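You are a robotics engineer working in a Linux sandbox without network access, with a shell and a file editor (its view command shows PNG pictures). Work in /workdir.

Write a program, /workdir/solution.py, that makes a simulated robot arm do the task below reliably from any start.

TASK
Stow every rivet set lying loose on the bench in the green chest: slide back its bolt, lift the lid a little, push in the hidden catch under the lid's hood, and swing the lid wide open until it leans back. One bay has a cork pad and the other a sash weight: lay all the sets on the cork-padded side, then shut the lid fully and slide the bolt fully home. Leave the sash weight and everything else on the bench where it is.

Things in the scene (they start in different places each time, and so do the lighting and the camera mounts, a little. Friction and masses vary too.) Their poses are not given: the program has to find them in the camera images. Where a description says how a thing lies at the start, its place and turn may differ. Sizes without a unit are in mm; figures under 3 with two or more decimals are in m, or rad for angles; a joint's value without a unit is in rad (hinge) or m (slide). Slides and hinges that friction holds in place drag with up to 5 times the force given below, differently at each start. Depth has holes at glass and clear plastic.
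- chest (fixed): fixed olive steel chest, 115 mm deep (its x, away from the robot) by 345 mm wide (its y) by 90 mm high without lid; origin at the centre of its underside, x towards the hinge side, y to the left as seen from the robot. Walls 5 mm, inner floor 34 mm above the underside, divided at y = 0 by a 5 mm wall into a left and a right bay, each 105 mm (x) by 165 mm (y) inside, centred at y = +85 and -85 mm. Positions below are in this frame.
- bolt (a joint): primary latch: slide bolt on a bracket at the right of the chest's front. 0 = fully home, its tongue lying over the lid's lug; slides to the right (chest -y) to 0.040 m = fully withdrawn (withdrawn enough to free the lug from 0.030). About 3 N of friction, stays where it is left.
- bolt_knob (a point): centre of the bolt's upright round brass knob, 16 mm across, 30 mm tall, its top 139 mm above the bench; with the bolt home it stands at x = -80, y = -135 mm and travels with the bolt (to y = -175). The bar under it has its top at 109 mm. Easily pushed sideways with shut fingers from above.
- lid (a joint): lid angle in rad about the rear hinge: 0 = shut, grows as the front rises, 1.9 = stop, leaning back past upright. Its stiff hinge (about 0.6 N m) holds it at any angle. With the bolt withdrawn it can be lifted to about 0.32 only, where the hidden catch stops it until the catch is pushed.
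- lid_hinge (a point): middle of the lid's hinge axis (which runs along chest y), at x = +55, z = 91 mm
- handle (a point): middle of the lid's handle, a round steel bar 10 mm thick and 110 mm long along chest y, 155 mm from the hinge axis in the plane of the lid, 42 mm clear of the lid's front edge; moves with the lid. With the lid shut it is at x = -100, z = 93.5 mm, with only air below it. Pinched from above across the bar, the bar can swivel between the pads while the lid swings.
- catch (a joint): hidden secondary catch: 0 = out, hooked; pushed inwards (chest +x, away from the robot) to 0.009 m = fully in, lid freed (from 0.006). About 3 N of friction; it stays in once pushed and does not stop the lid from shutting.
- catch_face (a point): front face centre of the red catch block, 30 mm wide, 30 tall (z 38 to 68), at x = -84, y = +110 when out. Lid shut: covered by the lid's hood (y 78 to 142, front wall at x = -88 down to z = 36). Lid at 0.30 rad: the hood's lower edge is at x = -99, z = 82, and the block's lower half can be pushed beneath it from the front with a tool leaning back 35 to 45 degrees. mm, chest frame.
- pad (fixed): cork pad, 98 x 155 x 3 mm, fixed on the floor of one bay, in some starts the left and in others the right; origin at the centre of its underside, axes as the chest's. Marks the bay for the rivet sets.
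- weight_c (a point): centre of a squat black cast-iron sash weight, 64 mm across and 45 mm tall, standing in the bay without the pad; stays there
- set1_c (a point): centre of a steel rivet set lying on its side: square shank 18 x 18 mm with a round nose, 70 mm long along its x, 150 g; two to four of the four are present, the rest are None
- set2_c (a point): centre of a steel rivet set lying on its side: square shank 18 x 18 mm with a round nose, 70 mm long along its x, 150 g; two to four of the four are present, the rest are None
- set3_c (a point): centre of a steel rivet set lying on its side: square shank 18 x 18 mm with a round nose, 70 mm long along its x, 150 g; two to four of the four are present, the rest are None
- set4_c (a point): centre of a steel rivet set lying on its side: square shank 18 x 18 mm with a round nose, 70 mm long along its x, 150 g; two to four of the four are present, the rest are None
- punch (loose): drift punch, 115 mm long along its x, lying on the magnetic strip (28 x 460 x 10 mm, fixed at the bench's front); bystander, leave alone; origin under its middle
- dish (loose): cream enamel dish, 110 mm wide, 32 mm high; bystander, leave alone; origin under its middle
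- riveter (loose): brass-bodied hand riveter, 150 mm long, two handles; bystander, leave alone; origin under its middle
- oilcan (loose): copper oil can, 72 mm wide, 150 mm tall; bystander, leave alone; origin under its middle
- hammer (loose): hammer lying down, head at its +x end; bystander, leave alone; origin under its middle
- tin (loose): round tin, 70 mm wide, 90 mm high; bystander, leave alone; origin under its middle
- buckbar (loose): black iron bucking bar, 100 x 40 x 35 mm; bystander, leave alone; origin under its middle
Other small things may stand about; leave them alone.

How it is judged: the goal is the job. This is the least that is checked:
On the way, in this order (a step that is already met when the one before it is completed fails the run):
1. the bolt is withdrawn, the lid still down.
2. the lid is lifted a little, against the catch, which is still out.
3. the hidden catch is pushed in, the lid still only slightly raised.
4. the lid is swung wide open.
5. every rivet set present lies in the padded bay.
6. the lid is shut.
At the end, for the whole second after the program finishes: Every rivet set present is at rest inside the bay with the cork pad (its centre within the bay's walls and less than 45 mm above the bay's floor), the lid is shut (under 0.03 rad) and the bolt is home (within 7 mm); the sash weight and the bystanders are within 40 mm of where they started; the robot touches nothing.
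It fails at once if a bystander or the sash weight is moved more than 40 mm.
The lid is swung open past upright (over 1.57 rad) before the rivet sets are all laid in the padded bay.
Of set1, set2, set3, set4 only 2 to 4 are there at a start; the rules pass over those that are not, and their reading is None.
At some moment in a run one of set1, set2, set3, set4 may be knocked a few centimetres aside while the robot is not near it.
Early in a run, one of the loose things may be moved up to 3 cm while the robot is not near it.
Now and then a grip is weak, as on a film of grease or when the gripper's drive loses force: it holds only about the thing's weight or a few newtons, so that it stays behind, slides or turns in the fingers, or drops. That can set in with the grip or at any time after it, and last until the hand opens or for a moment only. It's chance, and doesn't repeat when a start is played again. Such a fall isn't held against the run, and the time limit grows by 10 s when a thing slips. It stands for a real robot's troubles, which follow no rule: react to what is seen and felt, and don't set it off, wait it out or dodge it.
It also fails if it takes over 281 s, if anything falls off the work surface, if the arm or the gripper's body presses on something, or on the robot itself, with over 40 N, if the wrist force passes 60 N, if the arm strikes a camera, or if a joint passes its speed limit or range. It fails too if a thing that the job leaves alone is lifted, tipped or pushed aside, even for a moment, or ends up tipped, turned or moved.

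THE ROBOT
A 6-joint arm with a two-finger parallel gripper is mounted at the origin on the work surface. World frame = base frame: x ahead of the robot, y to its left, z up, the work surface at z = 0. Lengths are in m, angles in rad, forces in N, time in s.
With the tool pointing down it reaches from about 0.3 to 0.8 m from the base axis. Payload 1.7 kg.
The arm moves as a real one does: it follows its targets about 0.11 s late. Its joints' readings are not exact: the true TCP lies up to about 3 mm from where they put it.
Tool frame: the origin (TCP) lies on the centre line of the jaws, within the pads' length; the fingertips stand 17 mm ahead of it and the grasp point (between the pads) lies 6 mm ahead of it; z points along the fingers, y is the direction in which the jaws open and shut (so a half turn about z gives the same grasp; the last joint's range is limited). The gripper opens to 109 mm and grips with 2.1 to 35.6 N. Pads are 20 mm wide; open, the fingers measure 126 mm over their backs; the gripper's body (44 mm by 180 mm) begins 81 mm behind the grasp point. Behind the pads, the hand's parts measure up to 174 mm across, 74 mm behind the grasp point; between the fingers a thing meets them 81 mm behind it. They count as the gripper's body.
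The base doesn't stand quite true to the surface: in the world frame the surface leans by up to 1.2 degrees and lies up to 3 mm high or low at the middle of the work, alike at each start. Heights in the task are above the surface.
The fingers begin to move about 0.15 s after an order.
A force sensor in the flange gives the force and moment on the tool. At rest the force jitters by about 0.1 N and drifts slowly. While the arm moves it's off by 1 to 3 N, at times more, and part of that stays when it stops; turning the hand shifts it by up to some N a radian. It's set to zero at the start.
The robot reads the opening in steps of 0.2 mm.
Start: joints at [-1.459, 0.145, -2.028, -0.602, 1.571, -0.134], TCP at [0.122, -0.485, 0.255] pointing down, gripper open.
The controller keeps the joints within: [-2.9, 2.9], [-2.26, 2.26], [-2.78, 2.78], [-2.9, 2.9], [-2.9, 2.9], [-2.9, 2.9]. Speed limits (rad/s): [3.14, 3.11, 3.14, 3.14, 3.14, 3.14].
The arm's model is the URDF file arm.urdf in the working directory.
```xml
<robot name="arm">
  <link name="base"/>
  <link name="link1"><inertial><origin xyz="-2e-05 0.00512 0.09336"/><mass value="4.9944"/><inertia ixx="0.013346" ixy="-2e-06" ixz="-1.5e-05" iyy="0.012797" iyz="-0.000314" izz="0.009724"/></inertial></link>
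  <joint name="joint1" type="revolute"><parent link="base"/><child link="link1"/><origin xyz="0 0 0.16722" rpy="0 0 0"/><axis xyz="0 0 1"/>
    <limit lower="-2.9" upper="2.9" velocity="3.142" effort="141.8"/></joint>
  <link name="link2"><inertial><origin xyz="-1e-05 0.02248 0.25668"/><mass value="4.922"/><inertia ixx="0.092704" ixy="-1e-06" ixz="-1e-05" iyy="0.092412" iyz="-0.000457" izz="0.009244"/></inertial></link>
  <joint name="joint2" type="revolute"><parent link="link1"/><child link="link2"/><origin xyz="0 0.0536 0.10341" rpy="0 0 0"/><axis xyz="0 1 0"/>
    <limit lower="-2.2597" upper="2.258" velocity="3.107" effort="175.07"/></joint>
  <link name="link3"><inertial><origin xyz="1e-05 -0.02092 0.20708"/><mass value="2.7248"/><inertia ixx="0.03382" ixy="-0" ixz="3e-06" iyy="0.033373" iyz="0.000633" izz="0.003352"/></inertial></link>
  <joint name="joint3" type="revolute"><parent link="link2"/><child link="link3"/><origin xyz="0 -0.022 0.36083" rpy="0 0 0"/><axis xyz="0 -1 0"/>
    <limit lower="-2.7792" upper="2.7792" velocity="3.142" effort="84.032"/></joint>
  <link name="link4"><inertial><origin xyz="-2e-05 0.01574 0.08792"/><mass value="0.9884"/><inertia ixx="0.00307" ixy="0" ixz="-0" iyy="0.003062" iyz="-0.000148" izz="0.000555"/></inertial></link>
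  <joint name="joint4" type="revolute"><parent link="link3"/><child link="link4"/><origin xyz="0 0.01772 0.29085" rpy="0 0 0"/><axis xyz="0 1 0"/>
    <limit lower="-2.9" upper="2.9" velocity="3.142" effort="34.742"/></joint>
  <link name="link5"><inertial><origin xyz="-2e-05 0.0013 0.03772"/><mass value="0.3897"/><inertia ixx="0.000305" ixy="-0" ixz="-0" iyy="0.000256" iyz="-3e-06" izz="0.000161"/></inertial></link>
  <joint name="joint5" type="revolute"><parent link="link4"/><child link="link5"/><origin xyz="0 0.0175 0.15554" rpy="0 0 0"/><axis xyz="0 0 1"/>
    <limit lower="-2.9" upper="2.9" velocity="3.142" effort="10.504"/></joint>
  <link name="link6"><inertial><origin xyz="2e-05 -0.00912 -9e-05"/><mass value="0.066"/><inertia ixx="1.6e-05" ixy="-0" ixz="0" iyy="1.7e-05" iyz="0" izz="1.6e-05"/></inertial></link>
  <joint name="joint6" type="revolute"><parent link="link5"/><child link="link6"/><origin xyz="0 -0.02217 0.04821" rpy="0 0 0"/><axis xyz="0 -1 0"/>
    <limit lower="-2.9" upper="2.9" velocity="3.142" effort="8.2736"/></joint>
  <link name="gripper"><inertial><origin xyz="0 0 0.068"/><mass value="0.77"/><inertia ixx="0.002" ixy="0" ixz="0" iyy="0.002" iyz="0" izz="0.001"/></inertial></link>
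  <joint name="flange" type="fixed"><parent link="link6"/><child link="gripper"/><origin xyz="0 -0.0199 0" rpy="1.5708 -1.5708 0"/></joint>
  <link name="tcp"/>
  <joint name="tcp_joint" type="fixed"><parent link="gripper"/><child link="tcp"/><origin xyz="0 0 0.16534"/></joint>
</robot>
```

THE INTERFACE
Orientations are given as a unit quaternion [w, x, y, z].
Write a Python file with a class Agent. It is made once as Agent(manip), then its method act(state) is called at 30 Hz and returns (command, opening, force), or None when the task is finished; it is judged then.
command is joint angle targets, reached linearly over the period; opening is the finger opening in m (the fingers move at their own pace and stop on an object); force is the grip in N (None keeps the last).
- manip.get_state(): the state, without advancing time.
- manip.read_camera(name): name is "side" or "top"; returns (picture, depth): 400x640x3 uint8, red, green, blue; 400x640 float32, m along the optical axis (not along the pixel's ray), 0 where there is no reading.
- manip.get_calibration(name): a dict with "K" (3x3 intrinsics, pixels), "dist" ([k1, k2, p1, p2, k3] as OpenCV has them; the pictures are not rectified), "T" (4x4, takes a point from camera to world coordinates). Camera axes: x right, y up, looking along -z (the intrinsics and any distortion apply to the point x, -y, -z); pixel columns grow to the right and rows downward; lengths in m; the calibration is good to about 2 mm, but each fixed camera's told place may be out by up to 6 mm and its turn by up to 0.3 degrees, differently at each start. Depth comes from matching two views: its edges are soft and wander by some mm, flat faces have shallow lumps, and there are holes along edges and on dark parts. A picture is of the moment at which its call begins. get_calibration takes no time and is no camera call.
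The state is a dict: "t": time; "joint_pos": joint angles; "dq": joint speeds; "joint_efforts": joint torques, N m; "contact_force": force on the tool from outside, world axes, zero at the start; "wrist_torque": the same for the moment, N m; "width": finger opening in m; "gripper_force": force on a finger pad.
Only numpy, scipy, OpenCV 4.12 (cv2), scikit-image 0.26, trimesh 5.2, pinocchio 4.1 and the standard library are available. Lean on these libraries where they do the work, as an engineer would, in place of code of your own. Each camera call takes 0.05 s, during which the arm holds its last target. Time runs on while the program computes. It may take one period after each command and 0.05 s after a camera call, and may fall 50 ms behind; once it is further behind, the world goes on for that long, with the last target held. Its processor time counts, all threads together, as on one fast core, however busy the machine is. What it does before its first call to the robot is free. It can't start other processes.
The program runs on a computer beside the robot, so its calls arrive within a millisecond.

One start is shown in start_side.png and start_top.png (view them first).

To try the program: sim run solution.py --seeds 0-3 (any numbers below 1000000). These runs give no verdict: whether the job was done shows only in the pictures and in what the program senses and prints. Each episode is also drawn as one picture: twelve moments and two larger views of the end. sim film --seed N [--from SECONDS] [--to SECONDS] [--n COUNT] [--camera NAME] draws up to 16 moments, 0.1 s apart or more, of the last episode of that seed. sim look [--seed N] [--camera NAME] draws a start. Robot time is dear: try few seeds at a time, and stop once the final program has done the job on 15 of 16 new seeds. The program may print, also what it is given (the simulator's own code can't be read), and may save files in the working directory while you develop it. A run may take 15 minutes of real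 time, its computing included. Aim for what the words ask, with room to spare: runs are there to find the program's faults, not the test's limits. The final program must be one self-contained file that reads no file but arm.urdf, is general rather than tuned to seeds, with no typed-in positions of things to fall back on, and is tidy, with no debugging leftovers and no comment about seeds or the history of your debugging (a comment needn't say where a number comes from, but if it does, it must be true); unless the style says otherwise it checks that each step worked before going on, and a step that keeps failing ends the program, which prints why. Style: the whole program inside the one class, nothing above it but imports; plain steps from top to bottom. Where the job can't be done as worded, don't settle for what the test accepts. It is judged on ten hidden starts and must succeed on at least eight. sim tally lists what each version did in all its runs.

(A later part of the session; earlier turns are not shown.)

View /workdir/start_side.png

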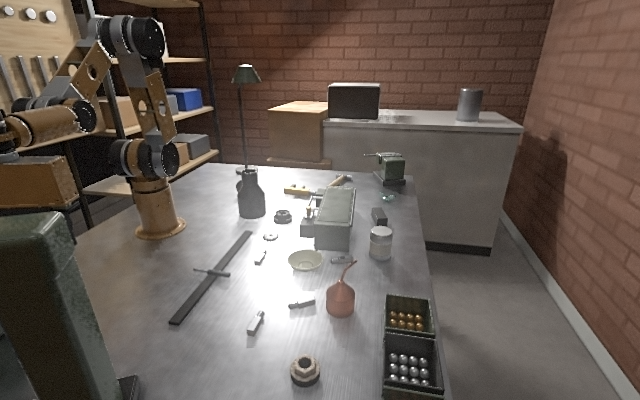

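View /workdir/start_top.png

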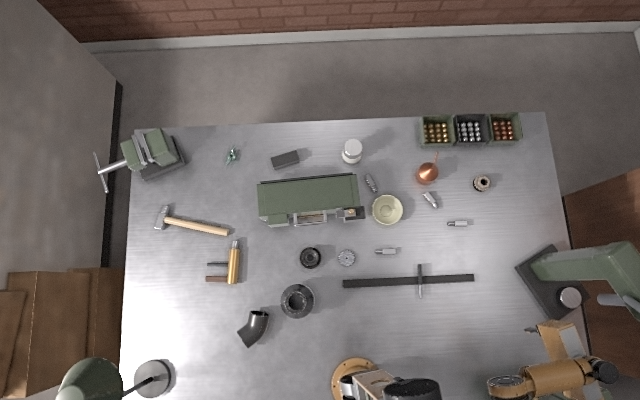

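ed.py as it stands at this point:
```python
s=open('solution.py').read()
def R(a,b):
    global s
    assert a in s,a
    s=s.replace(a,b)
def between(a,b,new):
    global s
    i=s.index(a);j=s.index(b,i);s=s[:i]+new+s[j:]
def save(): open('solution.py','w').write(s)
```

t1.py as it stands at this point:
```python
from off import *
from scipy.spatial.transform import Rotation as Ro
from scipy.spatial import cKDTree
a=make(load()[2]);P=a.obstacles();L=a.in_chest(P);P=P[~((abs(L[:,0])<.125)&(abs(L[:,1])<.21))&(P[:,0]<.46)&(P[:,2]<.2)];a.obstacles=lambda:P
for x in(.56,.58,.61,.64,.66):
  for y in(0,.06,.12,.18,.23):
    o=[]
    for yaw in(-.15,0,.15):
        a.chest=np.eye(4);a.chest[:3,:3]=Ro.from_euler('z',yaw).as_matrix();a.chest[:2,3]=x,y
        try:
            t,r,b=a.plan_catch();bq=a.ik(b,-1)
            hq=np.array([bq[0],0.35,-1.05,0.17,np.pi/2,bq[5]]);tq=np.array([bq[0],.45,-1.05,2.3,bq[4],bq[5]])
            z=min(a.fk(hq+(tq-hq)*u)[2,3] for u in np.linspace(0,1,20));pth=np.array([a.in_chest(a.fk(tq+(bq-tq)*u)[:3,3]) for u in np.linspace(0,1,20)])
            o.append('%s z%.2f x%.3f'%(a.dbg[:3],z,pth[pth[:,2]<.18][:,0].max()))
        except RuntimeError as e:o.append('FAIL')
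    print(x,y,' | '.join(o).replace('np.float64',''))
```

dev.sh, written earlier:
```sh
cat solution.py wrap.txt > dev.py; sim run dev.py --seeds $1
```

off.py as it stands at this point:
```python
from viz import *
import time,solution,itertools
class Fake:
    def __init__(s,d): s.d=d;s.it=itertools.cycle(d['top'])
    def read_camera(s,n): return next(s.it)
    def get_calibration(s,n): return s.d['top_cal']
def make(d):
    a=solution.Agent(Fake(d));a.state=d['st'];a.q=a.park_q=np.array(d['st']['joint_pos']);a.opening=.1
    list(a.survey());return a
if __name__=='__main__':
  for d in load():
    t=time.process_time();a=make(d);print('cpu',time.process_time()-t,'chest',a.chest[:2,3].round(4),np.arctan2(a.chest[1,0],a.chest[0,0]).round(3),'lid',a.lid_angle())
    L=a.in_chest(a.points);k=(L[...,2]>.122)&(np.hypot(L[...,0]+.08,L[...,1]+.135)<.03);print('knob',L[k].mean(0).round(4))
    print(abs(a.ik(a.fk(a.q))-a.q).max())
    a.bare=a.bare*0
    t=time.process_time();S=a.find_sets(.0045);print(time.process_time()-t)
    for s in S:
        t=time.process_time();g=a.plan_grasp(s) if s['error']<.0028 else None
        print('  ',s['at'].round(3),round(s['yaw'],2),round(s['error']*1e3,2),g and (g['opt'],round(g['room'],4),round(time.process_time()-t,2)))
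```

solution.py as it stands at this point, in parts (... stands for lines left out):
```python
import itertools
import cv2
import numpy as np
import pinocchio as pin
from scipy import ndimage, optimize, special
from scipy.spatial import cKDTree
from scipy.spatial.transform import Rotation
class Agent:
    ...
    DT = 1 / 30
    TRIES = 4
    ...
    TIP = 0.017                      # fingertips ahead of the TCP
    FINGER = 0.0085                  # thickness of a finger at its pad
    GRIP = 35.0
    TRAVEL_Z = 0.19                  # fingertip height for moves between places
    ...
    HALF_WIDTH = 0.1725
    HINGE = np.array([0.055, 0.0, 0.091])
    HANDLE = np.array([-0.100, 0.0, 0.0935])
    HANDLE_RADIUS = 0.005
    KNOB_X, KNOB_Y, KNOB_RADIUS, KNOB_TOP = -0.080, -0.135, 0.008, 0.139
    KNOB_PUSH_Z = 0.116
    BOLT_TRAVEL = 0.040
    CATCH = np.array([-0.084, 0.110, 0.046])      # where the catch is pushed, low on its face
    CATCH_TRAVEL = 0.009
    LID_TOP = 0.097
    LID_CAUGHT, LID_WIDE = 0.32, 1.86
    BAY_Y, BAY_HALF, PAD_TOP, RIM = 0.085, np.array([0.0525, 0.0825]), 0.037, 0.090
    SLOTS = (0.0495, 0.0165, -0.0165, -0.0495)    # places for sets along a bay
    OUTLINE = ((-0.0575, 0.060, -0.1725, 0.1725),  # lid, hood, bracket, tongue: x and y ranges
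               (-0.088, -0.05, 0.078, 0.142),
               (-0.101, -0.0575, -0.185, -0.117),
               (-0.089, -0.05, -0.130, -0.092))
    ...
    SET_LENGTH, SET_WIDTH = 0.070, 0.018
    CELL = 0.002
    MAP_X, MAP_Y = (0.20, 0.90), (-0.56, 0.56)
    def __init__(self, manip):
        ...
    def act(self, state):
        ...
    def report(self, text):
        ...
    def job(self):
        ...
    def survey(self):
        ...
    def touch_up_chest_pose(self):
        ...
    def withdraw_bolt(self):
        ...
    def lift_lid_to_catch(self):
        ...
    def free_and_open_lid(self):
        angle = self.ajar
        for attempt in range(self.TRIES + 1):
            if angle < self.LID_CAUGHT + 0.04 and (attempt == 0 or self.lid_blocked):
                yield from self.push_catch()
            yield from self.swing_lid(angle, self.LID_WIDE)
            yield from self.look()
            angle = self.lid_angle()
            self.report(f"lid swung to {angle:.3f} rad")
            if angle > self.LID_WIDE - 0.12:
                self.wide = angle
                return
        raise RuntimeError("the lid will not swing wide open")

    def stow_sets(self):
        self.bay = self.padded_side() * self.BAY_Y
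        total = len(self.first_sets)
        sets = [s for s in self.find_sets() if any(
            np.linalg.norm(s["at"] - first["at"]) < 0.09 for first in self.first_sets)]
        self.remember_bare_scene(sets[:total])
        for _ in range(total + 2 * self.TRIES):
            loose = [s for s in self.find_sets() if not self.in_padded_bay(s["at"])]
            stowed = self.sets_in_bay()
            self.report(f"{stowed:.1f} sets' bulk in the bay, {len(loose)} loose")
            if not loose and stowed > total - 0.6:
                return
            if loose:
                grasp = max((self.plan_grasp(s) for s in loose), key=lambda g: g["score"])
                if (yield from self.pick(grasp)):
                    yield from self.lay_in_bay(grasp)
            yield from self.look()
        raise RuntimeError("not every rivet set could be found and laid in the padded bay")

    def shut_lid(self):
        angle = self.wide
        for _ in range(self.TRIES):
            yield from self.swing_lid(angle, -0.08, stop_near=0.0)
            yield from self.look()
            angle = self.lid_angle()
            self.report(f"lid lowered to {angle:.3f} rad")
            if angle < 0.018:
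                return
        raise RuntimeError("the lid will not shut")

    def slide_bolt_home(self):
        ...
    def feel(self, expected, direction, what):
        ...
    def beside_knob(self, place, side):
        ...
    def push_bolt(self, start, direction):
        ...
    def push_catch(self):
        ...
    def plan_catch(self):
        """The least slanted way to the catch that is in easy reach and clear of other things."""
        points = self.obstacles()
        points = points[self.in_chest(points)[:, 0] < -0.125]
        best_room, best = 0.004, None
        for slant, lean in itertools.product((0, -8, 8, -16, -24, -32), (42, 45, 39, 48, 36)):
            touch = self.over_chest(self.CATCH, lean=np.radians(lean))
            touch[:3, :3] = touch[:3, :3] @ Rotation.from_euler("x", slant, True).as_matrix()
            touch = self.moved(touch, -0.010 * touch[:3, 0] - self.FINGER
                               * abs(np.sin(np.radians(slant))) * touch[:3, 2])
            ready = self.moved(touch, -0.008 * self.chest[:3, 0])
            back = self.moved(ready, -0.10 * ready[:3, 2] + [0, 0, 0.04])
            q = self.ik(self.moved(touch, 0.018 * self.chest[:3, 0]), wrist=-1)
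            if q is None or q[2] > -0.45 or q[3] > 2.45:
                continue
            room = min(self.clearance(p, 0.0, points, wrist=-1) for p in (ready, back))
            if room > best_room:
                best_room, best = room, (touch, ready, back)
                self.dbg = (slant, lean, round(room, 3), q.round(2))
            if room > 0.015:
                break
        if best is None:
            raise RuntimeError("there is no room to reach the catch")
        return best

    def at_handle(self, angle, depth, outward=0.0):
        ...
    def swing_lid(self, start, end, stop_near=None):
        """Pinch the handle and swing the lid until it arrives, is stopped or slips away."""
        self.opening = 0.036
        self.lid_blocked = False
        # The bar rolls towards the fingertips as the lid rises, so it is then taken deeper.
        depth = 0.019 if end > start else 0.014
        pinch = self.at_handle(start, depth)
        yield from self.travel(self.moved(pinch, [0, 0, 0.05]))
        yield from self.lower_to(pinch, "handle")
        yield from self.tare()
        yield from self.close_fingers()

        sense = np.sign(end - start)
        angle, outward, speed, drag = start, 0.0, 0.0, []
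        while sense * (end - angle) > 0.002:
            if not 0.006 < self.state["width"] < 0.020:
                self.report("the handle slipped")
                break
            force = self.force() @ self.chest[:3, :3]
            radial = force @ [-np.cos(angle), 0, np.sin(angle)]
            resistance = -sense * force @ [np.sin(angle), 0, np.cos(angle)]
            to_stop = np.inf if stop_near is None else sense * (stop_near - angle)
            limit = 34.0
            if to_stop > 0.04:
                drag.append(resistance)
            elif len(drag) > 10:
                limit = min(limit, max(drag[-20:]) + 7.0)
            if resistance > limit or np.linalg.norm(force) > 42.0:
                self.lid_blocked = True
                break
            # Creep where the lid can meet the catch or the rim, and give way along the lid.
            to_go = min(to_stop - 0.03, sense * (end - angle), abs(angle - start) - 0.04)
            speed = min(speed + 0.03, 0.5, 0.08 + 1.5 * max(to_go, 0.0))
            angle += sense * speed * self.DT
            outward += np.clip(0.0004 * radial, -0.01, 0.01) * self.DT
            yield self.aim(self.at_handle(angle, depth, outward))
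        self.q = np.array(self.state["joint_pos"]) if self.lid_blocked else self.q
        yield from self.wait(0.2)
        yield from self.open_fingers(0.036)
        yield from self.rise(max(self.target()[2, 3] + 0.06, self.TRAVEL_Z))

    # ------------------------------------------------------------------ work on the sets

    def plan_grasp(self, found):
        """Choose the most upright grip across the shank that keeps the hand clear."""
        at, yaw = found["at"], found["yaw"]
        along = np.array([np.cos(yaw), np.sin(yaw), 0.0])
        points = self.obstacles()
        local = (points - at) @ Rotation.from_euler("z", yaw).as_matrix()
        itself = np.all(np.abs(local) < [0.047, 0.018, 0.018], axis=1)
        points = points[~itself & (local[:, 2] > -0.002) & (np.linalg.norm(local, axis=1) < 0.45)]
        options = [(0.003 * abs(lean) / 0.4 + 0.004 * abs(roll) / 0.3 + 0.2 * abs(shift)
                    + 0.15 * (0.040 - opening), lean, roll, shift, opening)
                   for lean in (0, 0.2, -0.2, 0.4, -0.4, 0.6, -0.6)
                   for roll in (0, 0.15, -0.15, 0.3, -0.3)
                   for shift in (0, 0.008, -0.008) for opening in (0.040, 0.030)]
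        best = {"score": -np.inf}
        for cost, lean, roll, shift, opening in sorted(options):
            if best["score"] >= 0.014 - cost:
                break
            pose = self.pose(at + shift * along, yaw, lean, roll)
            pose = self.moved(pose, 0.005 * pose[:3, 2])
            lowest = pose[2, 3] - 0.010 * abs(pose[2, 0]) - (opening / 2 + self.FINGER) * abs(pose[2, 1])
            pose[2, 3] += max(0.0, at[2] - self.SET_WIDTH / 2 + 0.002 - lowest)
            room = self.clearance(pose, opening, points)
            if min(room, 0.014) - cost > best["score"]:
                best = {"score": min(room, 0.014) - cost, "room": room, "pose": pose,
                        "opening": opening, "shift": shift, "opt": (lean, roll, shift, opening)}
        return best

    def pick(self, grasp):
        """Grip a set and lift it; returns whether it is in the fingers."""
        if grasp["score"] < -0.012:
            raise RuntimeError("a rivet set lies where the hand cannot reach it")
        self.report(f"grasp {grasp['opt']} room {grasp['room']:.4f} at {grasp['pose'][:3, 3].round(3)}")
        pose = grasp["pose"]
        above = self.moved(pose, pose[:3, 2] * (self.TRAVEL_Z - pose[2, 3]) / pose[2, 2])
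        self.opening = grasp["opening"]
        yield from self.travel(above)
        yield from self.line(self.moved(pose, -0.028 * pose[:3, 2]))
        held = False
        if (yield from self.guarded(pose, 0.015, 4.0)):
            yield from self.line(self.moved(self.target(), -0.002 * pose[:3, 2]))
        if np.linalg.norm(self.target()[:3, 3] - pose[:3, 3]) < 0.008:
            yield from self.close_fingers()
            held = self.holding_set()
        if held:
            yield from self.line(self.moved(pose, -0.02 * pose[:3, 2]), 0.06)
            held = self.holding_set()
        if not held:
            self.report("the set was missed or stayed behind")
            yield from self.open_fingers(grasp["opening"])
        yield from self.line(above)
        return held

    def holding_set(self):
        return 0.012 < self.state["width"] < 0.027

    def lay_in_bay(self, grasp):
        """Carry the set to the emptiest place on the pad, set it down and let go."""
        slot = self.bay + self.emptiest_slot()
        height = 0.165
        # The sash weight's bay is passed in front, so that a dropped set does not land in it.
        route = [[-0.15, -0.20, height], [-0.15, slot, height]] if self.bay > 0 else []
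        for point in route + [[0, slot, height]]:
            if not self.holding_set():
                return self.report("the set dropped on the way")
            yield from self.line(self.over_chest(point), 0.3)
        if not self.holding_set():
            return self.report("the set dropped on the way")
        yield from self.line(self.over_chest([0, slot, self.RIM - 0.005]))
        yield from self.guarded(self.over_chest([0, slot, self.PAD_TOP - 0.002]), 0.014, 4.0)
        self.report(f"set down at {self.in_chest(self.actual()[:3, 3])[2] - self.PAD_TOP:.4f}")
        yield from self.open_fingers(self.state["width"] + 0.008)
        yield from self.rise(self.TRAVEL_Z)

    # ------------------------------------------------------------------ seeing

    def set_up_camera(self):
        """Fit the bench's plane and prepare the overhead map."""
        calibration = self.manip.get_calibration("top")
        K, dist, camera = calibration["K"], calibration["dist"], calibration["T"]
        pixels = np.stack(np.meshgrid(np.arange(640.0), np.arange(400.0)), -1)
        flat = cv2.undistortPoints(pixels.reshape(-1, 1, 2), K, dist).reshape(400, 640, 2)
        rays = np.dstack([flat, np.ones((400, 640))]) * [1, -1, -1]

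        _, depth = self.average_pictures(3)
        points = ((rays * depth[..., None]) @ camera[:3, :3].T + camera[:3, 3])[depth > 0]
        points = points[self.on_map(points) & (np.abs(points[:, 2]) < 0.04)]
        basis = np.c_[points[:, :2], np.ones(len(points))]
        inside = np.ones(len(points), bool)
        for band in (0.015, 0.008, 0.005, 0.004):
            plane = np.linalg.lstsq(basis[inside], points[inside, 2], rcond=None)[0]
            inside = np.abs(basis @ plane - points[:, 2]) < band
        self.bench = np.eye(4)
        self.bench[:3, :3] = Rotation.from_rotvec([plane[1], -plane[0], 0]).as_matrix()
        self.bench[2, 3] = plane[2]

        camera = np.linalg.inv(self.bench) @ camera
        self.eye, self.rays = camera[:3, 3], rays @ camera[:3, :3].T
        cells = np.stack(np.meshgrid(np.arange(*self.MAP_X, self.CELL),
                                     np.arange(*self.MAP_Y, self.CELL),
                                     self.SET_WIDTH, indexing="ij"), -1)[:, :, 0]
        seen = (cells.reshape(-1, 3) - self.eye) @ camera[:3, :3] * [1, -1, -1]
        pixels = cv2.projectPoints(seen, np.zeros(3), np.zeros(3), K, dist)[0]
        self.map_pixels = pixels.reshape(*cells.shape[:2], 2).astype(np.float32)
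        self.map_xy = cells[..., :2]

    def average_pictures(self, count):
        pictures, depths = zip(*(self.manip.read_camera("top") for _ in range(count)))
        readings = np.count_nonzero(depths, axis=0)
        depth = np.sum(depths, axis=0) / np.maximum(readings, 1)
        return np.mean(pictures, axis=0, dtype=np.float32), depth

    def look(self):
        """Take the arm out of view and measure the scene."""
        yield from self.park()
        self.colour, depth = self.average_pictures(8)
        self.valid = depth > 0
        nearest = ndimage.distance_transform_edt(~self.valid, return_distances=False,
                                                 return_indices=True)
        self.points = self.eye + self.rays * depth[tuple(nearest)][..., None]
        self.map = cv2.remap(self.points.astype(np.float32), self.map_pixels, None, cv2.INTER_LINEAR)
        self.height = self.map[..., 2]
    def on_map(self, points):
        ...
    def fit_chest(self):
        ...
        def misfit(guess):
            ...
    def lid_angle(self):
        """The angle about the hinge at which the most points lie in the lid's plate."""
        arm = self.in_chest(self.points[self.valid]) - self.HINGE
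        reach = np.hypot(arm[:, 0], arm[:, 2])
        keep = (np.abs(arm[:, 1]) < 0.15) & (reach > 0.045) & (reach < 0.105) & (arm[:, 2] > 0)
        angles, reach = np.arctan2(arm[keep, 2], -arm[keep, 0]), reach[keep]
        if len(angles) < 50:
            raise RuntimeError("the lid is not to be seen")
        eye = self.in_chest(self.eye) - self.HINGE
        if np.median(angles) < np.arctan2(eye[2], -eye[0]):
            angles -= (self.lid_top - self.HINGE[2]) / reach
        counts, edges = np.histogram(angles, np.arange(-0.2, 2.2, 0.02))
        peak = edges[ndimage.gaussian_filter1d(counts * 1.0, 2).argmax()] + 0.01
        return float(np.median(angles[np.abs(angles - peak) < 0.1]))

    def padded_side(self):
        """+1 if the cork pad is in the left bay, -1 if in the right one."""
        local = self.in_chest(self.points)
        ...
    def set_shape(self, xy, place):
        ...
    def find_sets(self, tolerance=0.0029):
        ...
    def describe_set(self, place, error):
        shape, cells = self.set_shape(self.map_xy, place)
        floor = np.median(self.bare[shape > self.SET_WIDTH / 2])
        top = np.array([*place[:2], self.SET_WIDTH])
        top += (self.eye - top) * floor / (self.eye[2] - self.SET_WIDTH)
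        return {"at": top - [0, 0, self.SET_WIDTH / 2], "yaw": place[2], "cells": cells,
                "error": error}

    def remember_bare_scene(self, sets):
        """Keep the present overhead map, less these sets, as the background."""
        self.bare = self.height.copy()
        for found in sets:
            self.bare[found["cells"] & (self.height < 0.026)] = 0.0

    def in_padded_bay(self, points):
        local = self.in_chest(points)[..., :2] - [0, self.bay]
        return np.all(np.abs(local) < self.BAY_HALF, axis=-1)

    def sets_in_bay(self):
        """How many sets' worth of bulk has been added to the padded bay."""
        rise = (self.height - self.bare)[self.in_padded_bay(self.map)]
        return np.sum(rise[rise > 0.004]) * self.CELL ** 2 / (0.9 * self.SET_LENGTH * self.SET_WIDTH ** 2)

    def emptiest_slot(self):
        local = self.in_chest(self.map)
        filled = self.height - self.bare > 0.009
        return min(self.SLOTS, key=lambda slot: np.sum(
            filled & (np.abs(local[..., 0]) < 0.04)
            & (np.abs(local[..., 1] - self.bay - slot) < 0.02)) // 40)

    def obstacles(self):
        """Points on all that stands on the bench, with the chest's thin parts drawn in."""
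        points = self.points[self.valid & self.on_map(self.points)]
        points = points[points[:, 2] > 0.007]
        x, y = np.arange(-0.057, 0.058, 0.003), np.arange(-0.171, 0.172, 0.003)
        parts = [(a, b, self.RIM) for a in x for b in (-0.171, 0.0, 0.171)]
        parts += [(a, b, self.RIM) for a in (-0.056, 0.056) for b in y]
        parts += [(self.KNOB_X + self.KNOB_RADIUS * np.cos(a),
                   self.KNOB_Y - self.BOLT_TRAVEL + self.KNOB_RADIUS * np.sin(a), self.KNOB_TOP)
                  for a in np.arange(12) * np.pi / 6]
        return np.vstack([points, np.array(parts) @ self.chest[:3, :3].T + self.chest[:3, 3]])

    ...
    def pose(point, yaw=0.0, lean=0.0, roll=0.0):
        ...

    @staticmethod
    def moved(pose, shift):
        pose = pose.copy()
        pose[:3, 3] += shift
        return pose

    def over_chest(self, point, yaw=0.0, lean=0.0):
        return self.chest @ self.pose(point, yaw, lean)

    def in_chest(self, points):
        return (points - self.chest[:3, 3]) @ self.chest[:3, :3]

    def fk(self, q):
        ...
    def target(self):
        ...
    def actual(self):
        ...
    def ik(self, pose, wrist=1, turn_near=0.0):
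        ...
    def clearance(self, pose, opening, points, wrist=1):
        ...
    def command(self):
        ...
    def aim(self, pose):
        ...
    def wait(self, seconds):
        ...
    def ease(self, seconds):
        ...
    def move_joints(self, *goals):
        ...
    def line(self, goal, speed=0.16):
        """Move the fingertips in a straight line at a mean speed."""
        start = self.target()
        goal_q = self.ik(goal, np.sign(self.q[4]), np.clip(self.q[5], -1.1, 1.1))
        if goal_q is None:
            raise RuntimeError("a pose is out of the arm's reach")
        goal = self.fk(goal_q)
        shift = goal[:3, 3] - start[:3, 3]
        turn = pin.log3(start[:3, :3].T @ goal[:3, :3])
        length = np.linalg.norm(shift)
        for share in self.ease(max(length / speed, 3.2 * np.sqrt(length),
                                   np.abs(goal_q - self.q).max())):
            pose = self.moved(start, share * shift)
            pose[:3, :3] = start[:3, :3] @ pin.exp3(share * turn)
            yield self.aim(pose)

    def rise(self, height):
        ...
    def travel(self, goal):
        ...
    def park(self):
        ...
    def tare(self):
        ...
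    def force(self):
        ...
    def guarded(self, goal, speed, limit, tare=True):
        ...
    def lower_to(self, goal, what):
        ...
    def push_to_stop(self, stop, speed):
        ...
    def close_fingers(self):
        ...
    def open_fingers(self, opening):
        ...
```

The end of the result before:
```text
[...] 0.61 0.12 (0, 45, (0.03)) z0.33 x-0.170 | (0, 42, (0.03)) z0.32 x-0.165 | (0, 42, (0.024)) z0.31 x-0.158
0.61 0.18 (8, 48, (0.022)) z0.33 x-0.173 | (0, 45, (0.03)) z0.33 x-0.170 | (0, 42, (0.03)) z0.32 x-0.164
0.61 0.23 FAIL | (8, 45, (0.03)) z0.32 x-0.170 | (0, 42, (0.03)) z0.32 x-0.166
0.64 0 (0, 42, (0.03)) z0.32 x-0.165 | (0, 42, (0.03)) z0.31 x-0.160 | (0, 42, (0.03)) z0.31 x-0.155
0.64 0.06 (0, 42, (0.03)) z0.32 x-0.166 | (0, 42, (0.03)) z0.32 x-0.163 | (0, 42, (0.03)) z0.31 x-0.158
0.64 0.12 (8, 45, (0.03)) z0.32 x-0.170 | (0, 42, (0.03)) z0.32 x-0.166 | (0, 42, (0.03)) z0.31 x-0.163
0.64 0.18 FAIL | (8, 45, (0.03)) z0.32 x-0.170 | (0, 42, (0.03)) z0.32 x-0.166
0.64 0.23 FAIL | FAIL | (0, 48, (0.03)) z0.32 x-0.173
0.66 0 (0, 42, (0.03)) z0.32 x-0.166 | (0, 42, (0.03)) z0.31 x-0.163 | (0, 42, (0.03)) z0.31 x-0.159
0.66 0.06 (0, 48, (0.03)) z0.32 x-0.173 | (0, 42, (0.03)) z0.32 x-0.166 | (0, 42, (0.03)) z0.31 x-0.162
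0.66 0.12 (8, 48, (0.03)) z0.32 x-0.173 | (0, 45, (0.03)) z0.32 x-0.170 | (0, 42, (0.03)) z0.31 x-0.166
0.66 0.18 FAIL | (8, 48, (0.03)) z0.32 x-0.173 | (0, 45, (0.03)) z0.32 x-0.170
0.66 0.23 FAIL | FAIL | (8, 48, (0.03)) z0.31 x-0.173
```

```bash
cd /workdir; python3 - <<'E'
from ed import *
R("(0, -8, 8, -16, -24, -32)","(0, 8, -8, 16, -16, 24, 32)")
R("LID_CAUGHT, LID_WIDE = 0.32, 1.86","LID_CAUGHT, LID_WIDE = 0.32, 1.87")
R("self.LID_WIDE - 0.12","self.LID_WIDE - 0.04")
between("    def stow_sets","    def shut_lid",'''    def stow_sets(self):
        self.bay = self.padded_side() * self.BAY_Y
        self.renew_bare_scene()
        total, laid = len(self.first_sets), 0
        for _ in range(total + 2 * self.TRIES):
            stowed = self.sets_in_bay()
            missing = max(total - round(stowed), 0)
            loose = [s for s in self.find_sets() if not self.in_padded_bay(s["at"])][:missing]
            if not loose:
                loose = self.find_strays(missing > 0)
            self.report(f"the bay holds the bulk of {stowed:.1f} sets, {len(loose)} to fetch")
            if not loose and (missing == 0 or laid >= total):
                return
            if loose:
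                grasp = max((self.plan_grasp(s) for s in loose), key=lambda g: g["score"])
                if (yield from self.pick(grasp)):
                    if grasp["endwise"]:
                        yield from self.lay_on_bench(grasp)
                    else:
                        laid += yield from self.lay_in_bay()
            yield from self.look()
        raise RuntimeError("not every rivet set could be found and laid in the padded bay")

''')
between("    def plan_grasp","    # ------------------------------------------------------------------ seeing",'''    def plan_grasp(self, found):
        """Choose the most upright grip that keeps the hand clear of everything else.

        A set is gripped across its shank, or by its ends if there is no room beside it.
        """
        at, yaw = found["at"], found["yaw"]
        along = np.array([np.cos(yaw), np.sin(yaw), 0.0])
        floor = at[2] - self.SET_WIDTH / 2
        points = self.obstacles(found)
        points = points[(points[:, 2] > floor + 0.007) & (np.linalg.norm(points - at, axis=1) < 0.45)]
        leans, rolls = (0, 0.2, -0.2, 0.4, -0.4, 0.6, -0.6), (0, 0.1, -0.1, 0.2, -0.2)
        options = [(0.004 * abs(lean) + 0.012 * abs(roll) + 0.15 * abs(shift) + 0.1 * (0.04 - opening),
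                    lean, roll, shift, opening) for lean, roll, shift, opening
                   in itertools.product(leans, rolls, (0, 0.008, -0.008), (0.040, 0.030))]
        if found["lying"]:
            options += [(0.006 + 0.004 * abs(lean), lean, 0, 0, 0.088) for lean in leans]

        def worth(room):
            return min(room, 0.007) + 0.3 * np.clip(room - 0.007, 0, 0.010)

        best = {"score": -np.inf}
        for cost, lean, roll, shift, opening in sorted(options):
            if best["score"] >= worth(1.0) - cost:
                break
            endwise = opening > self.SET_LENGTH
            pose = self.pose(at + shift * along, yaw + endwise * np.pi / 2, lean, roll)
            corner = 0.010 * abs(pose[2, 0]) + (opening / 2 + self.FINGER) * abs(pose[2, 1])
            pose = self.backed_to(pose, floor + max(0.004, corner + 0.001))
            above = self.backed_to(pose, self.TRAVEL_Z)
            room = self.clearance(pose, opening, points)
            if worth(room) - cost > best["score"]:
                room = min(room, self.clearance(above, opening, points))
            if worth(room) - cost > best["score"]:
                best = {"score": worth(room) - cost, "room": room, "pose": pose, "above": above,
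                        "opening": opening, "endwise": endwise, "opt": (lean, roll, shift, opening)}
        return best

    def pick(self, grasp):
        """Grip a set and lift it; returns whether it is in the fingers."""
        if grasp["room"] < -0.004:
            raise RuntimeError("a rivet set lies where the hand cannot reach it")
        self.report(f"grasp {grasp['opt']} room {grasp['room']:.4f} at {grasp['pose'][:3, 3].round(3)}")
        pose = grasp["pose"]
        self.opening = grasp["opening"]
        self.held_width = self.SET_LENGTH if grasp["endwise"] else self.SET_WIDTH
        yield from self.travel(grasp["above"])
        yield from self.line(self.moved(pose, -0.028 * pose[:3, 2]))
        if (yield from self.guarded(pose, 0.015, 4.0)):
            yield from self.line(self.moved(self.target(), -0.002 * pose[:3, 2]))
        held = False
        if np.linalg.norm(self.target()[:3, 3] - pose[:3, 3]) < 0.010:
            yield from self.close_fingers()
            if self.holding_set():
                yield from self.line(self.moved(self.target(), -0.012 * pose[:3, 2]))
                yield from self.wait(0.2)
                held = self.holding_set() and self.state["gripper_force"] > self.GRIP / 2
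                if not held and self.holding_set():
                    yield from self.guarded(pose, 0.015, 4.0)
        if not held:
            self.report("the set was missed, or not held firmly")
            yield from self.open_fingers(grasp["opening"])
        yield from self.line(grasp["above"])
        return held

    def holding_set(self):
        return -0.007 < self.state["width"] - self.held_width < 0.009

    def carry(self, poses):
        """Move through the poses for as long as the set is held; returns whether it still is."""
        for pose in poses:
            if self.holding_set():
                yield from self.line(pose, 0.25)
        if not self.holding_set():
            self.report("the set dropped on the way")
        return self.holding_set()

    def let_go(self):
        """Open the fingers a little and draw them back."""
        yield from self.open_fingers(self.held_width + 0.009)
        yield from self.line(self.backed_to(self.target(), self.TRAVEL_Z))

    def lay_in_bay(self):
        """Lay the set in the emptiest place on the pad; returns whether it got there."""
        slot = self.bay + self.emptiest_slot()
        x, y, _ = self.in_chest(self.target()[:3, 3])
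        route = []
        if x > 0 and abs(y) > self.HALF_WIDTH:
            route += [(-0.02, y)]                       # round the open lid
        if y * self.bay < 0 and abs(y) > self.HALF_WIDTH:
            route += [(-0.16, np.sign(y) * 0.2), (-0.16, slot)]   # not over the sash weight
        route = [self.over_chest([*point, self.TRAVEL_Z]) for point in route + [(0, slot)]]
        if not (yield from self.carry(route + [self.over_chest([0, slot, self.RIM + 0.003])])):
            return False

        pad = np.array([0, slot, self.PAD_TOP + 0.001])
        yield from self.guarded(self.over_chest(pad), 0.014, 4.0)
        early = self.actual()[2, 3] - self.PAD_TOP
        self.report(f"set down at {early:.4f}")
        if early > 0.027 and self.holding_set():
            self.report("the set hangs on end, so it is put down aslant to fall over")
            roll = 0.4 * np.sign(slot - self.bay)
            yield from self.line(self.moved(self.target(), [0, 0, 0.01]))
            yield from self.line(self.over_chest(pad + [0, 0, early + 0.012], roll=roll))
            yield from self.guarded(self.over_chest(pad + [0, 0, 0.018], roll=roll), 0.014, 4.0)
        yield from self.let_go()
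        return True

    def lay_on_bench(self, grasp):
        """Put a set held by its ends on a clear spot, where it can be gripped across."""
        spot = self.clear_spot()
        yaw = np.arctan2(grasp["pose"][1, 1], grasp["pose"][0, 1]) + np.pi / 2
        if (yield from self.carry([self.pose([*spot, z], yaw) for z in (self.TRAVEL_Z, 0.04)])):
            yield from self.guarded(self.pose([*spot, 0.002], yaw), 0.014, 4.0)
            yield from self.let_go()

''')
R('''"cells": cells,
                "error": error}''','''"cells": cells,
                "error": error, "lying": True}

    def find_strays(self, anywhere):
        """Sets that do not lie flat: jutting out of the padded bay or, if asked, fallen elsewhere."""
        rise = self.height - self.bare
        new = ndimage.binary_opening((rise > 0.008) & (self.bare < 0.115), np.ones((4, 4)))
        labels, count = ndimage.label(new)
        strays = []
        for label in range(1, count + 1):
            blob = labels == label
            inside = self.in_padded_bay(self.map[blob].mean(0))
            if inside:
                if np.sum(blob & (self.height > self.RIM - 0.006)) < 12:
                    continue
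                blob &= self.height > self.PAD_TOP + self.SET_WIDTH + 0.008
            elif not anywhere or self.bulk(blob) < 0.4:
                continue
            points = self.map[blob]
            centre = np.average(points, axis=0, weights=rise[blob])
            gaps = np.linalg.norm(points[:, :2] - centre[:2], axis=1)
            centre[2] = points[gaps < gaps.min() + 0.006, 2].max() - self.SET_WIDTH / 2
            axis = np.linalg.eigh(np.cov(points[:, :2].T))[1][:, 1]
            strays.append({"at": centre, "yaw": np.arctan2(axis[1], axis[0]), "lying": False})
        return strays''')
R('''    def in_padded_bay''','''    def renew_bare_scene(self):
        """Take the open chest, and whatever has been moved meanwhile, into the background."""
        places = np.array([first["at"] for first in self.first_sets])
        sets = [s for s in self.find_sets() if np.linalg.norm(places - s["at"], axis=1).min() < 0.15]
        before = self.bare
        self.remember_bare_scene(sets[:len(places)])
        if len(sets) < len(places):
            low = (self.height < 0.026) & (before < 0.005)
            self.bare[low] = before[low]

    def in_padded_bay''')
between("    def sets_in_bay","    def emptiest_slot",'''    def bulk(self, cells):
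        """How many sets' worth has been added to the bare scene in these cells of the map."""
        rise = (self.height - self.bare)[cells]
        return np.sum(rise[rise > 0.004]) * self.CELL ** 2 / (self.SET_LENGTH * self.SET_WIDTH ** 2)

''')
R("self.sets_in_bay()","self.bulk(self.in_padded_bay(self.map))")
between("    def obstacles","        x, y = np.arange(-0.057",'''    def clear_spot(self):
        """The nearest place in easy reach that has room for the hand all round."""
        points = self.obstacles()
        spots = self.map_xy[::5, ::5].reshape(-1, 2)
        spots = spots[np.abs(np.linalg.norm(spots, axis=1) - 0.54) < 0.11]
        room = np.minimum(cKDTree(points[points[:, 2] > 0.009, :2]).query(spots)[0] - 0.065,
                          cKDTree(points[points[:, 2] > 0.07, :2]).query(spots)[0] - 0.11)
        if room.max() < 0:
            raise RuntimeError("there is no clear spot on the bench to turn a set")
        spots = spots[room >= 0]
        return spots[np.linalg.norm(spots - self.target()[:2, 3], axis=1).argmin()]

    def obstacles(self, but=None):
        """Points on all that stands on the bench (but one set), with the chest's thin parts."""
        points = self.points[self.valid & self.on_map(self.points)]
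        points = points[points[:, 2] > 0.007]
        if but is not None:
            local = (points - but["at"]) @ Rotation.from_euler("z", but["yaw"]).as_matrix()
            points = points[np.any(np.abs(local) > [0.044, 0.017, 0.035], axis=1)]
''')
R('''    def over_chest(self, point, yaw=0.0, lean=0.0):
        return self.chest @ self.pose(point, yaw, lean)''','''    def backed_to(self, pose, height):
        """The pose shifted along the fingers until their tips are at a height."""
        return self.moved(pose, pose[:3, 2] * (height - pose[2, 3]) / pose[2, 2])

    def over_chest(self, point, yaw=0.0, lean=0.0, roll=0.0):
        return self.chest @ self.pose(point, yaw, lean, roll)''')
R("        goal_q = self.ik(goal, np.sign(self.q[4]), np.clip(self.q[5], -1.1, 1.1))","        turning = abs(start[:3, 1] @ goal[:3, 1]) < 0.9\n        goal_q = self.ik(goal, np.sign(self.q[4]), 0.0 if turning else self.q[5])")
# lid angle when seen edge-on
R('''        self.q = np.array(self.state["joint_pos"]) if self.lid_blocked else self.q
''','''        bar = self.in_chest(self.actual()[:3, 3]) + [0, 0, depth] - self.HINGE
        self.felt_angle = np.arctan2(bar[2], -bar[0]) - 0.03 * sense
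        if sense * (end - angle) > 0.002:
            self.q = np.array(self.state["joint_pos"])
''')
between('        """The angle about the hinge at which','        counts, edges','''        """The angle about the hinge at which the most points lie in the lid's plate.

        Where the camera sees the lid edge-on, the angle at which the hand left it is taken.
        """
        eye = self.in_chest(self.eye) - self.HINGE
        edge_on = np.arctan2(eye[2], -eye[0])
        if abs(self.felt_angle - edge_on) < 0.2:
            return self.felt_angle
        arm = self.in_chest(self.points[self.valid]) - self.HINGE
        reach = np.hypot(arm[:, 0], arm[:, 2])
        keep = (np.abs(arm[:, 1]) < 0.15) & (reach > 0.045) & (reach < 0.105) & (arm[:, 2] > 0)
        angles, reach = np.arctan2(arm[keep, 2], -arm[keep, 0]), reach[keep]
        if len(angles) < 50:
            raise RuntimeError("the lid is not to be seen")
        if np.median(angles) < edge_on:
            angles -= (self.lid_top - self.HINGE[2]) / reach
''')
save()
E
python3 t1.py | cut -c1-140 | grep -E "0.23|0.18"; sed -i 's/^    list(a.survey())/    a.felt_angle=0;list(a.survey())/' off.py; python3 off.py | grep "((" 
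python3 -c "
import solution,numpy as np
print(solution.Agent.pose([0,0,0],roll=.4)[:3,2])"
```

```text
0.56 0.18 (0, 45, (0.027)) z0.34 x-0.170 | (0, 39, (0.016)) z0.32 x-0.161 | (0, 36, (0.021)) z0.32 x-0.154
0.56 0.23 (8, 48, (0.03)) z0.33 x-0.173 | (0, 45, (0.03)) z0.33 x-0.170 | (0, 39, (0.021)) z0.32 x-0.161
0.58 0.18 (8, 42, (0.024)) z0.32 x-0.166 | (0, 42, (0.021)) z0.32 x-0.166 | (0, 42, (0.017)) z0.32 x-0.160
0.58 0.23 (16, 42, (0.027)) z0.32 x-0.165 | (0, 48, (0.03)) z0.33 x-0.173 | (0, 42, (0.024)) z0.32 x-0.165
0.61 0.18 (8, 48, (0.022)) z0.33 x-0.173 | (0, 45, (0.03)) z0.33 x-0.170 | (0, 42, (0.03)) z0.32 x-0.164
0.61 0.23 (16, 48, (0.023)) z0.32 x-0.172 | (8, 45, (0.03)) z0.32 x-0.170 | (0, 42, (0.03)) z0.32 x-0.166
0.64 0.18 (16, 45, (0.03)) z0.32 x-0.169 | (8, 45, (0.03)) z0.32 x-0.170 | (0, 42, (0.03)) z0.32 x-0.166
0.64 0.23 (24, 48, (0.03)) z0.31 x-0.169 | (16, 45, (0.03)) z0.31 x-0.169 | (0, 48, (0.03)) z0.32 x-0.173
0.66 0.18 (24, 45, (0.03)) z0.31 x-0.166 | (8, 48, (0.03)) z0.32 x-0.173 | (0, 45, (0.03)) z0.32 x-0.170
0.66 0.23 (32, 48, (0.03)) z0.31 x-0.165 | (24, 45, (0.03)) z0.31 x-0.166 | (8, 48, (0.03)) z0.31 x-0.173
   [ 0.586 -0.324  0.009] 0.57 2.16 ((0, 0, 0, 0.04), np.float64(0.03), 0.01)
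   [ 0.444 -0.125  0.009] 2.39 2.23 ((0.2, 0, 0, 0.04), np.float64(0.0135), 0.03)
   [ 0.489 -0.381  0.009] 1.06 1.5 ((0, 0, 0, 0.04), np.float64(0.03), 0.01)
   [ 0.394 -0.215  0.009] 1.59 1.84 ((0.2, 0, 0, 0.04), np.float64(0.0168), 0.02)
   [ 0.508 -0.27   0.009] 0.52 2.28 ((0, 0, 0, 0.04), np.float64(0.03), 0.01)
   [ 0.552 -0.303  0.009] 0.23 1.54 ((0, 0, 0, 0.04), np.float64(0.03), 0.01)
   [ 0.415 -0.099  0.009] 2.85 1.56 ((0.2, 0, 0.008, 0.04), np.float64(0.0143), 0.1)
   [ 0.542 -0.159  0.009] 1.61 1.7 ((0, 0, 0, 0.04), np.float64(0.03), 0.01)
   [ 0.472 -0.398  0.009] 2.81 1.29 ((0, 0, 0, 0.04), np.float64(0.03), 0.01)
   [ 0.498 -0.209  0.009] 0.13 1.41 ((0, 0, 0, 0.04), np.float64(0.03), 0.01)
   [ 0.637 -0.188  0.009] 1.35 1.44 ((0, 0, 0, 0.04), np.float64(0.0181), 0.01)
   [ 0.532 -0.29   0.009] 1.7 1.46 ((0, 0, 0, 0.04), np.float64(0.03), 0.01)
   [ 0.672 -0.091  0.009] 1.84 1.66 ((0.4, 0, 0, 0.04), np.float64(0.025), 0.02)
   [ 0.648 -0.277  0.009] 0.44 1.82 ((-0.4, -0.2, 0.008, 0.04), np.float64(0.0079), 0.25)
   [ 0.512 -0.188  0.009] -0.03 1.86 ((0.4, 0, 0, 0.04), np.float64(0.0142), 0.04)
   [ 0.506 -0.262  0.009] 2.83 2.09 ((0, 0, 0, 0.04), np.float64(0.03), 0.01)
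   [ 0.544 -0.307  0.009] 1.59 1.41 ((0, 0, 0, 0.04), np.float64(0.03), 0.01)
   [ 0.475 -0.108  0.009] 0.83 1.51 ((0.4, 0.1, 0, 0.04), np.float64(0.0069), 0.28)
   [ 0.464 -0.263  0.009] 0.01 1.68 ((0, 0, 0, 0.04), np.float64(0.03), 0.01)
   [ 0.497 -0.19   0.009] 2.55 1.72 ((0.4, -0.1, 0, 0.03), np.float64(0.0117), 0.3)
   [ 0.497 -0.194  0.009] 1.8 1.74 ((0, 0, 0, 0.04), np.float64(0.03), 0.01)
   [ 0.519 -0.312  0.009] 2.51 1.74 ((0, 0, 0, 0.04), np.float64(0.03), 0.01)
   [ 0.645 -0.275  0.009] 0.96 1.99 ((0, 0, 0, 0.04), np.float64(0.0158), 0.01)
   [ 0.452 -0.399  0.009] 0.62 1.99 ((0, 0, 0, 0.04), np.float64(0.03), 0.01)
[-0.          0.38941834 -0.92106099]
```

```bash
cd /workdir; cat > t2.py <<'E'
from off import *
a=make(load()[0]);s=a.first_sets[1];p=a.obstacles(s);p=p[np.linalg.norm(p-s['at'],axis=1)<.45]
P=a.backed_to(a.pose(s['at'],s['yaw']),.004);A=a.backed_to(P,.19)
print(a.clearance(P,.04,p),a.clearance(A,.04,p));print(p[p[:,2]>.18].round(3)[:40],(p[:,2]>.18).sum())
print(a.ik(P),a.ik(A))
E
python3 t2.py
```

```text
  0.0 s  found the chest and 2 rivet sets
0.02414986240231797 -0.00031076051647246916
[] 0
[-0.42787501  0.82662229 -2.36134698 -1.61957119  1.58663794  0.32565327] [-0.4343499   0.15812954 -2.25202574 -0.84165457  1.58665314  0.31917759]
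```

```bash
cd /workdir; python3 - <<'E'
from ed import *
R('''        gaps = [np.min(centres[:, 2] - radii) - 0.01,
                np.min(np.hypot(centres[:, 0], centres[:, 1]) - radii) - 0.10]''','''        to_base = np.linalg.norm(centres - [0, 0, 1] * np.minimum(centres, 0.27), axis=1)
        gaps = [np.min(centres[:, 2] - radii) - 0.01, np.min(to_base - radii) - 0.10]''')
save()
E
python3 off.py | grep "((" | grep -v "(0, 0, 0, 0.04)"; time sh dev.sh 2,5,6,7 || time sh dev.sh 5-8
```

```text
   [ 0.672 -0.091  0.009] 1.84 1.66 ((0.4, 0, 0, 0.04), np.float64(0.025), 0.02)
   [ 0.648 -0.277  0.009] 0.44 1.82 ((-0.4, -0.2, 0.008, 0.04), np.float64(0.0079), 0.28)
   [ 0.512 -0.188  0.009] -0.03 1.86 ((0.4, 0, 0, 0.04), np.float64(0.023), 0.02)
   [ 0.475 -0.108  0.009] 0.83 1.51 ((0.4, 0, -0.008, 0.04), np.float64(0.0119), 0.15)
   [ 0.497 -0.19   0.009] 2.55 1.72 ((0.4, -0.1, 0, 0.03), np.float64(0.0117), 0.34)
seed 2: ran (153.83 s, 0.78 s of it while the program computed)
  peaks (forces smoothed over 0.04 s; joint_speed as a share of its limit): {'wrist_N': 28.8, 'joint_speed': 0.69}
  printed:
    LOG logs/317510
      0.4 s  found the chest and 3 rivet sets
      6.0 s  lid felt +4.5 mm from where it was seen
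     12.6 s  handle felt -1.9 mm from where it was seen
     20.2 s  chest's end felt -2.4 mm from where it was seen
     28.6 s  bolt withdrawn by 40.2 mm
     39.6 s  lid lifted to 0.332 rad
     56.6 s  catch pushed in by 10.6 mm, (8, 42, np.float64(0.028), array([ 0.54,  1.23, -0.51,  2.26, -1.28,  0.49]))
     69.8 s  lid swung to 1.898 rad
     69.8 s  redness -0.004 0.081
     69.8 s  the bay holds the bulk of 0.0 sets, 3 to fetch
     69.8 s  grasp (0, 0, 0, 0.04) room 0.0182 at [ 0.637 -0.188  0.004]
     86.9 s  set down at 0.0032
     90.1 s  the bay holds the bulk of 0.9 sets, 2 to fetch
     90.1 s  grasp (0, 0, 0, 0.04) room 0.0300 at [ 0.498 -0.209  0.004]
    105.1 s  set down at 0.0032
    108.2 s  the bay holds the bulk of 1.8 sets, 1 to fetch
    108.2 s  grasp (0, 0, 0, 0.04) room 0.0300 at [ 0.447 -0.365  0.004]
    123.4 s  set down at 0.0029
    126.5 s  the bay holds the bulk of 2.8 sets, 0 to fetch
    141.9 s  lid lowered to 0.007 rad
    150.4 s  bolt home within -0.1 mm
    152.5 s  done
seed 5: ran (139.04 s, 0.42 s of it while the program computed)
  peaks (forces smoothed over 0.04 s; joint_speed as a share of its limit): {'wrist_N': 29.72, 'joint_speed': 0.69}
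  printed:
    LOG logs/323276
      0.3 s  found the chest and 2 rivet sets
      5.1 s  lid felt -2.8 mm from where it was seen
     11.9 s  handle felt -0.1 mm from where it was seen
     19.7 s  chest's end felt -0.8 mm from where it was seen
     28.4 s  bolt withdrawn by 40.3 mm
     39.3 s  lid lifted to 0.338 rad
     55.8 s  catch pushed in by 10.0 mm, (0, 42, np.float64(0.024), array([ 0.53,  1.2 , -0.62,  2.24, -1.19,  0.46]))
     69.1 s  lid swung to 1.905 rad
     69.1 s  redness 0.075 -0.006
     69.1 s  the bay holds the bulk of 0.0 sets, 2 to fetch
     69.1 s  grasp (0, 0, 0, 0.04) room 0.0300 at [ 0.55  -0.325  0.004]
     87.2 s  set down at 0.0037
     90.5 s  the bay holds the bulk of 1.1 sets, 1 to fetch
     90.5 s  grasp (0.4, 0, 0, 0.04) room 0.0277 at [ 0.672 -0.09   0.005]
    108.3 s  set down at 0.0181
    111.4 s  the bay holds the bulk of 2.0 sets, 0 to fetch
    127.0 s  lid lowered to 0.010 rad
    135.7 s  bolt home within -0.2 mm
    137.7 s  done
seed 6: ran (156.6 s, 0.68 s of it while the program computed)
  peaks (forces smoothed over 0.04 s; joint_speed as a share of its limit): {'wrist_N': 27.65, 'joint_speed': 0.69}
  printed:
    LOG logs/315366
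      0.3 s  found the chest and 3 rivet sets
      5.4 s  lid felt +1.5 mm from where it was seen
     12.4 s  handle felt +1.5 mm from where it was seen
     20.2 s  chest's end felt -0.8 mm from where it was seen
     28.8 s  bolt withdrawn by 39.8 mm
     39.7 s  lid lifted to 0.341 rad
     56.5 s  catch pushed in by 10.8 mm, (0, 42, np.float64(0.03), array([ 0.27,  1.08, -0.84,  2.07, -1.37,  0.23]))
     69.6 s  lid swung to 1.905 rad
     69.6 s  redness 0.064 0.002
     69.6 s  the bay holds the bulk of 0.0 sets, 2 to fetch
     69.6 s  grasp (0, 0, 0, 0.04) room 0.0300 at [ 0.507 -0.261  0.004]
     87.1 s  set down at 0.0048
     90.2 s  the bay holds the bulk of 1.1 sets, 1 to fetch
     90.2 s  grasp (0.2, 0, 0, 0.03) room 0.0082 at [ 0.649 -0.277  0.004]
    107.4 s  set down at 0.0104
    110.5 s  the bay holds the bulk of 1.9 sets, 1 to fetch
    110.5 s  grasp (-0.2, 0, 0.008, 0.04) room 0.0185 at [ 0.506 -0.135  0.004]
    124.2 s  set down at 0.0496
    124.2 s  the set hangs on end, so it is put down aslant to fall over
    129.4 s  the bay holds the bulk of 2.8 sets, 0 to fetch
    144.7 s  lid lowered to 0.007 rad
    153.4 s  bolt home within -0.6 mm
    155.3 s  done
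seed 7: ran (184.23 s, 1.88 s of it while the program computed)
  peaks (forces smoothed over 0.04 s; joint_speed as a share of its limit): {'wrist_N': 30.33, 'joint_speed': 0.69}
  printed:
    LOG logs/304493
      0.3 s  found the chest and 4 rivet sets
      5.2 s  lid felt -1.0 mm from where it was seen
     12.2 s  handle felt +1.1 mm from where it was seen
     20.0 s  chest's end felt +0.2 mm from where it was seen
     28.5 s  bolt withdrawn by 39.8 mm
     39.2 s  lid lifted to 0.340 rad
     55.8 s  catch pushed in by 10.4 mm, (0, 42, np.float64(0.03), array([ 0.23,  1.03, -0.95,  2.  , -1.38,  0.22]))
     68.9 s  lid swung to 1.914 rad
     68.9 s  redness -0.007 0.072
     68.9 s  the bay holds the bulk of 0.0 sets, 4 to fetch
     68.9 s  grasp (0, 0, 0, 0.04) room 0.0300 at [ 0.544 -0.307  0.004]
     84.2 s  set down at 0.0037
     87.2 s  the bay holds the bulk of 0.9 sets, 3 to fetch
     87.2 s  grasp (0, 0, 0, 0.04) room 0.0300 at [ 0.463 -0.263  0.004]
    102.2 s  set down at 0.0033
    105.2 s  the bay holds the bulk of 1.9 sets, 2 to fetch
    105.2 s  grasp (0.2, 0, 0, 0.04) room 0.0217 at [ 0.424 -0.129  0.004]
    120.0 s  set down at 0.0116
    123.0 s  the bay holds the bulk of 2.8 sets, 1 to fetch
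    123.0 s  grasp (0, 0, 0, 0.088) room 0.0240 at [ 0.497 -0.19   0.004]
    139.8 s  the bay holds the bulk of 2.8 sets, 1 to fetch
    139.8 s  grasp (0, 0, 0, 0.04) room 0.0300 at [ 0.453 -0.251  0.004]
    154.4 s  set down at 0.0032
    157.3 s  the bay holds the bulk of 4.0 sets, 0 to fetch
    172.6 s  lid lowered to 0.004 rad
    181.0 s  bolt home within -0.5 mm
    182.9 s  done
seed 2 drawn, picture: /workdir/pics/film_20_2.png
seed 5 drawn, picture: /workdir/pics/film_20_5.png
seed 6 drawn, picture: /workdir/pics/film_20_6.png
seed 7 drawn, picture: /workdir/pics/film_20_7.png
4 run

real	4m29.273s
user	0m0.034s
sys	0m0.016s
```

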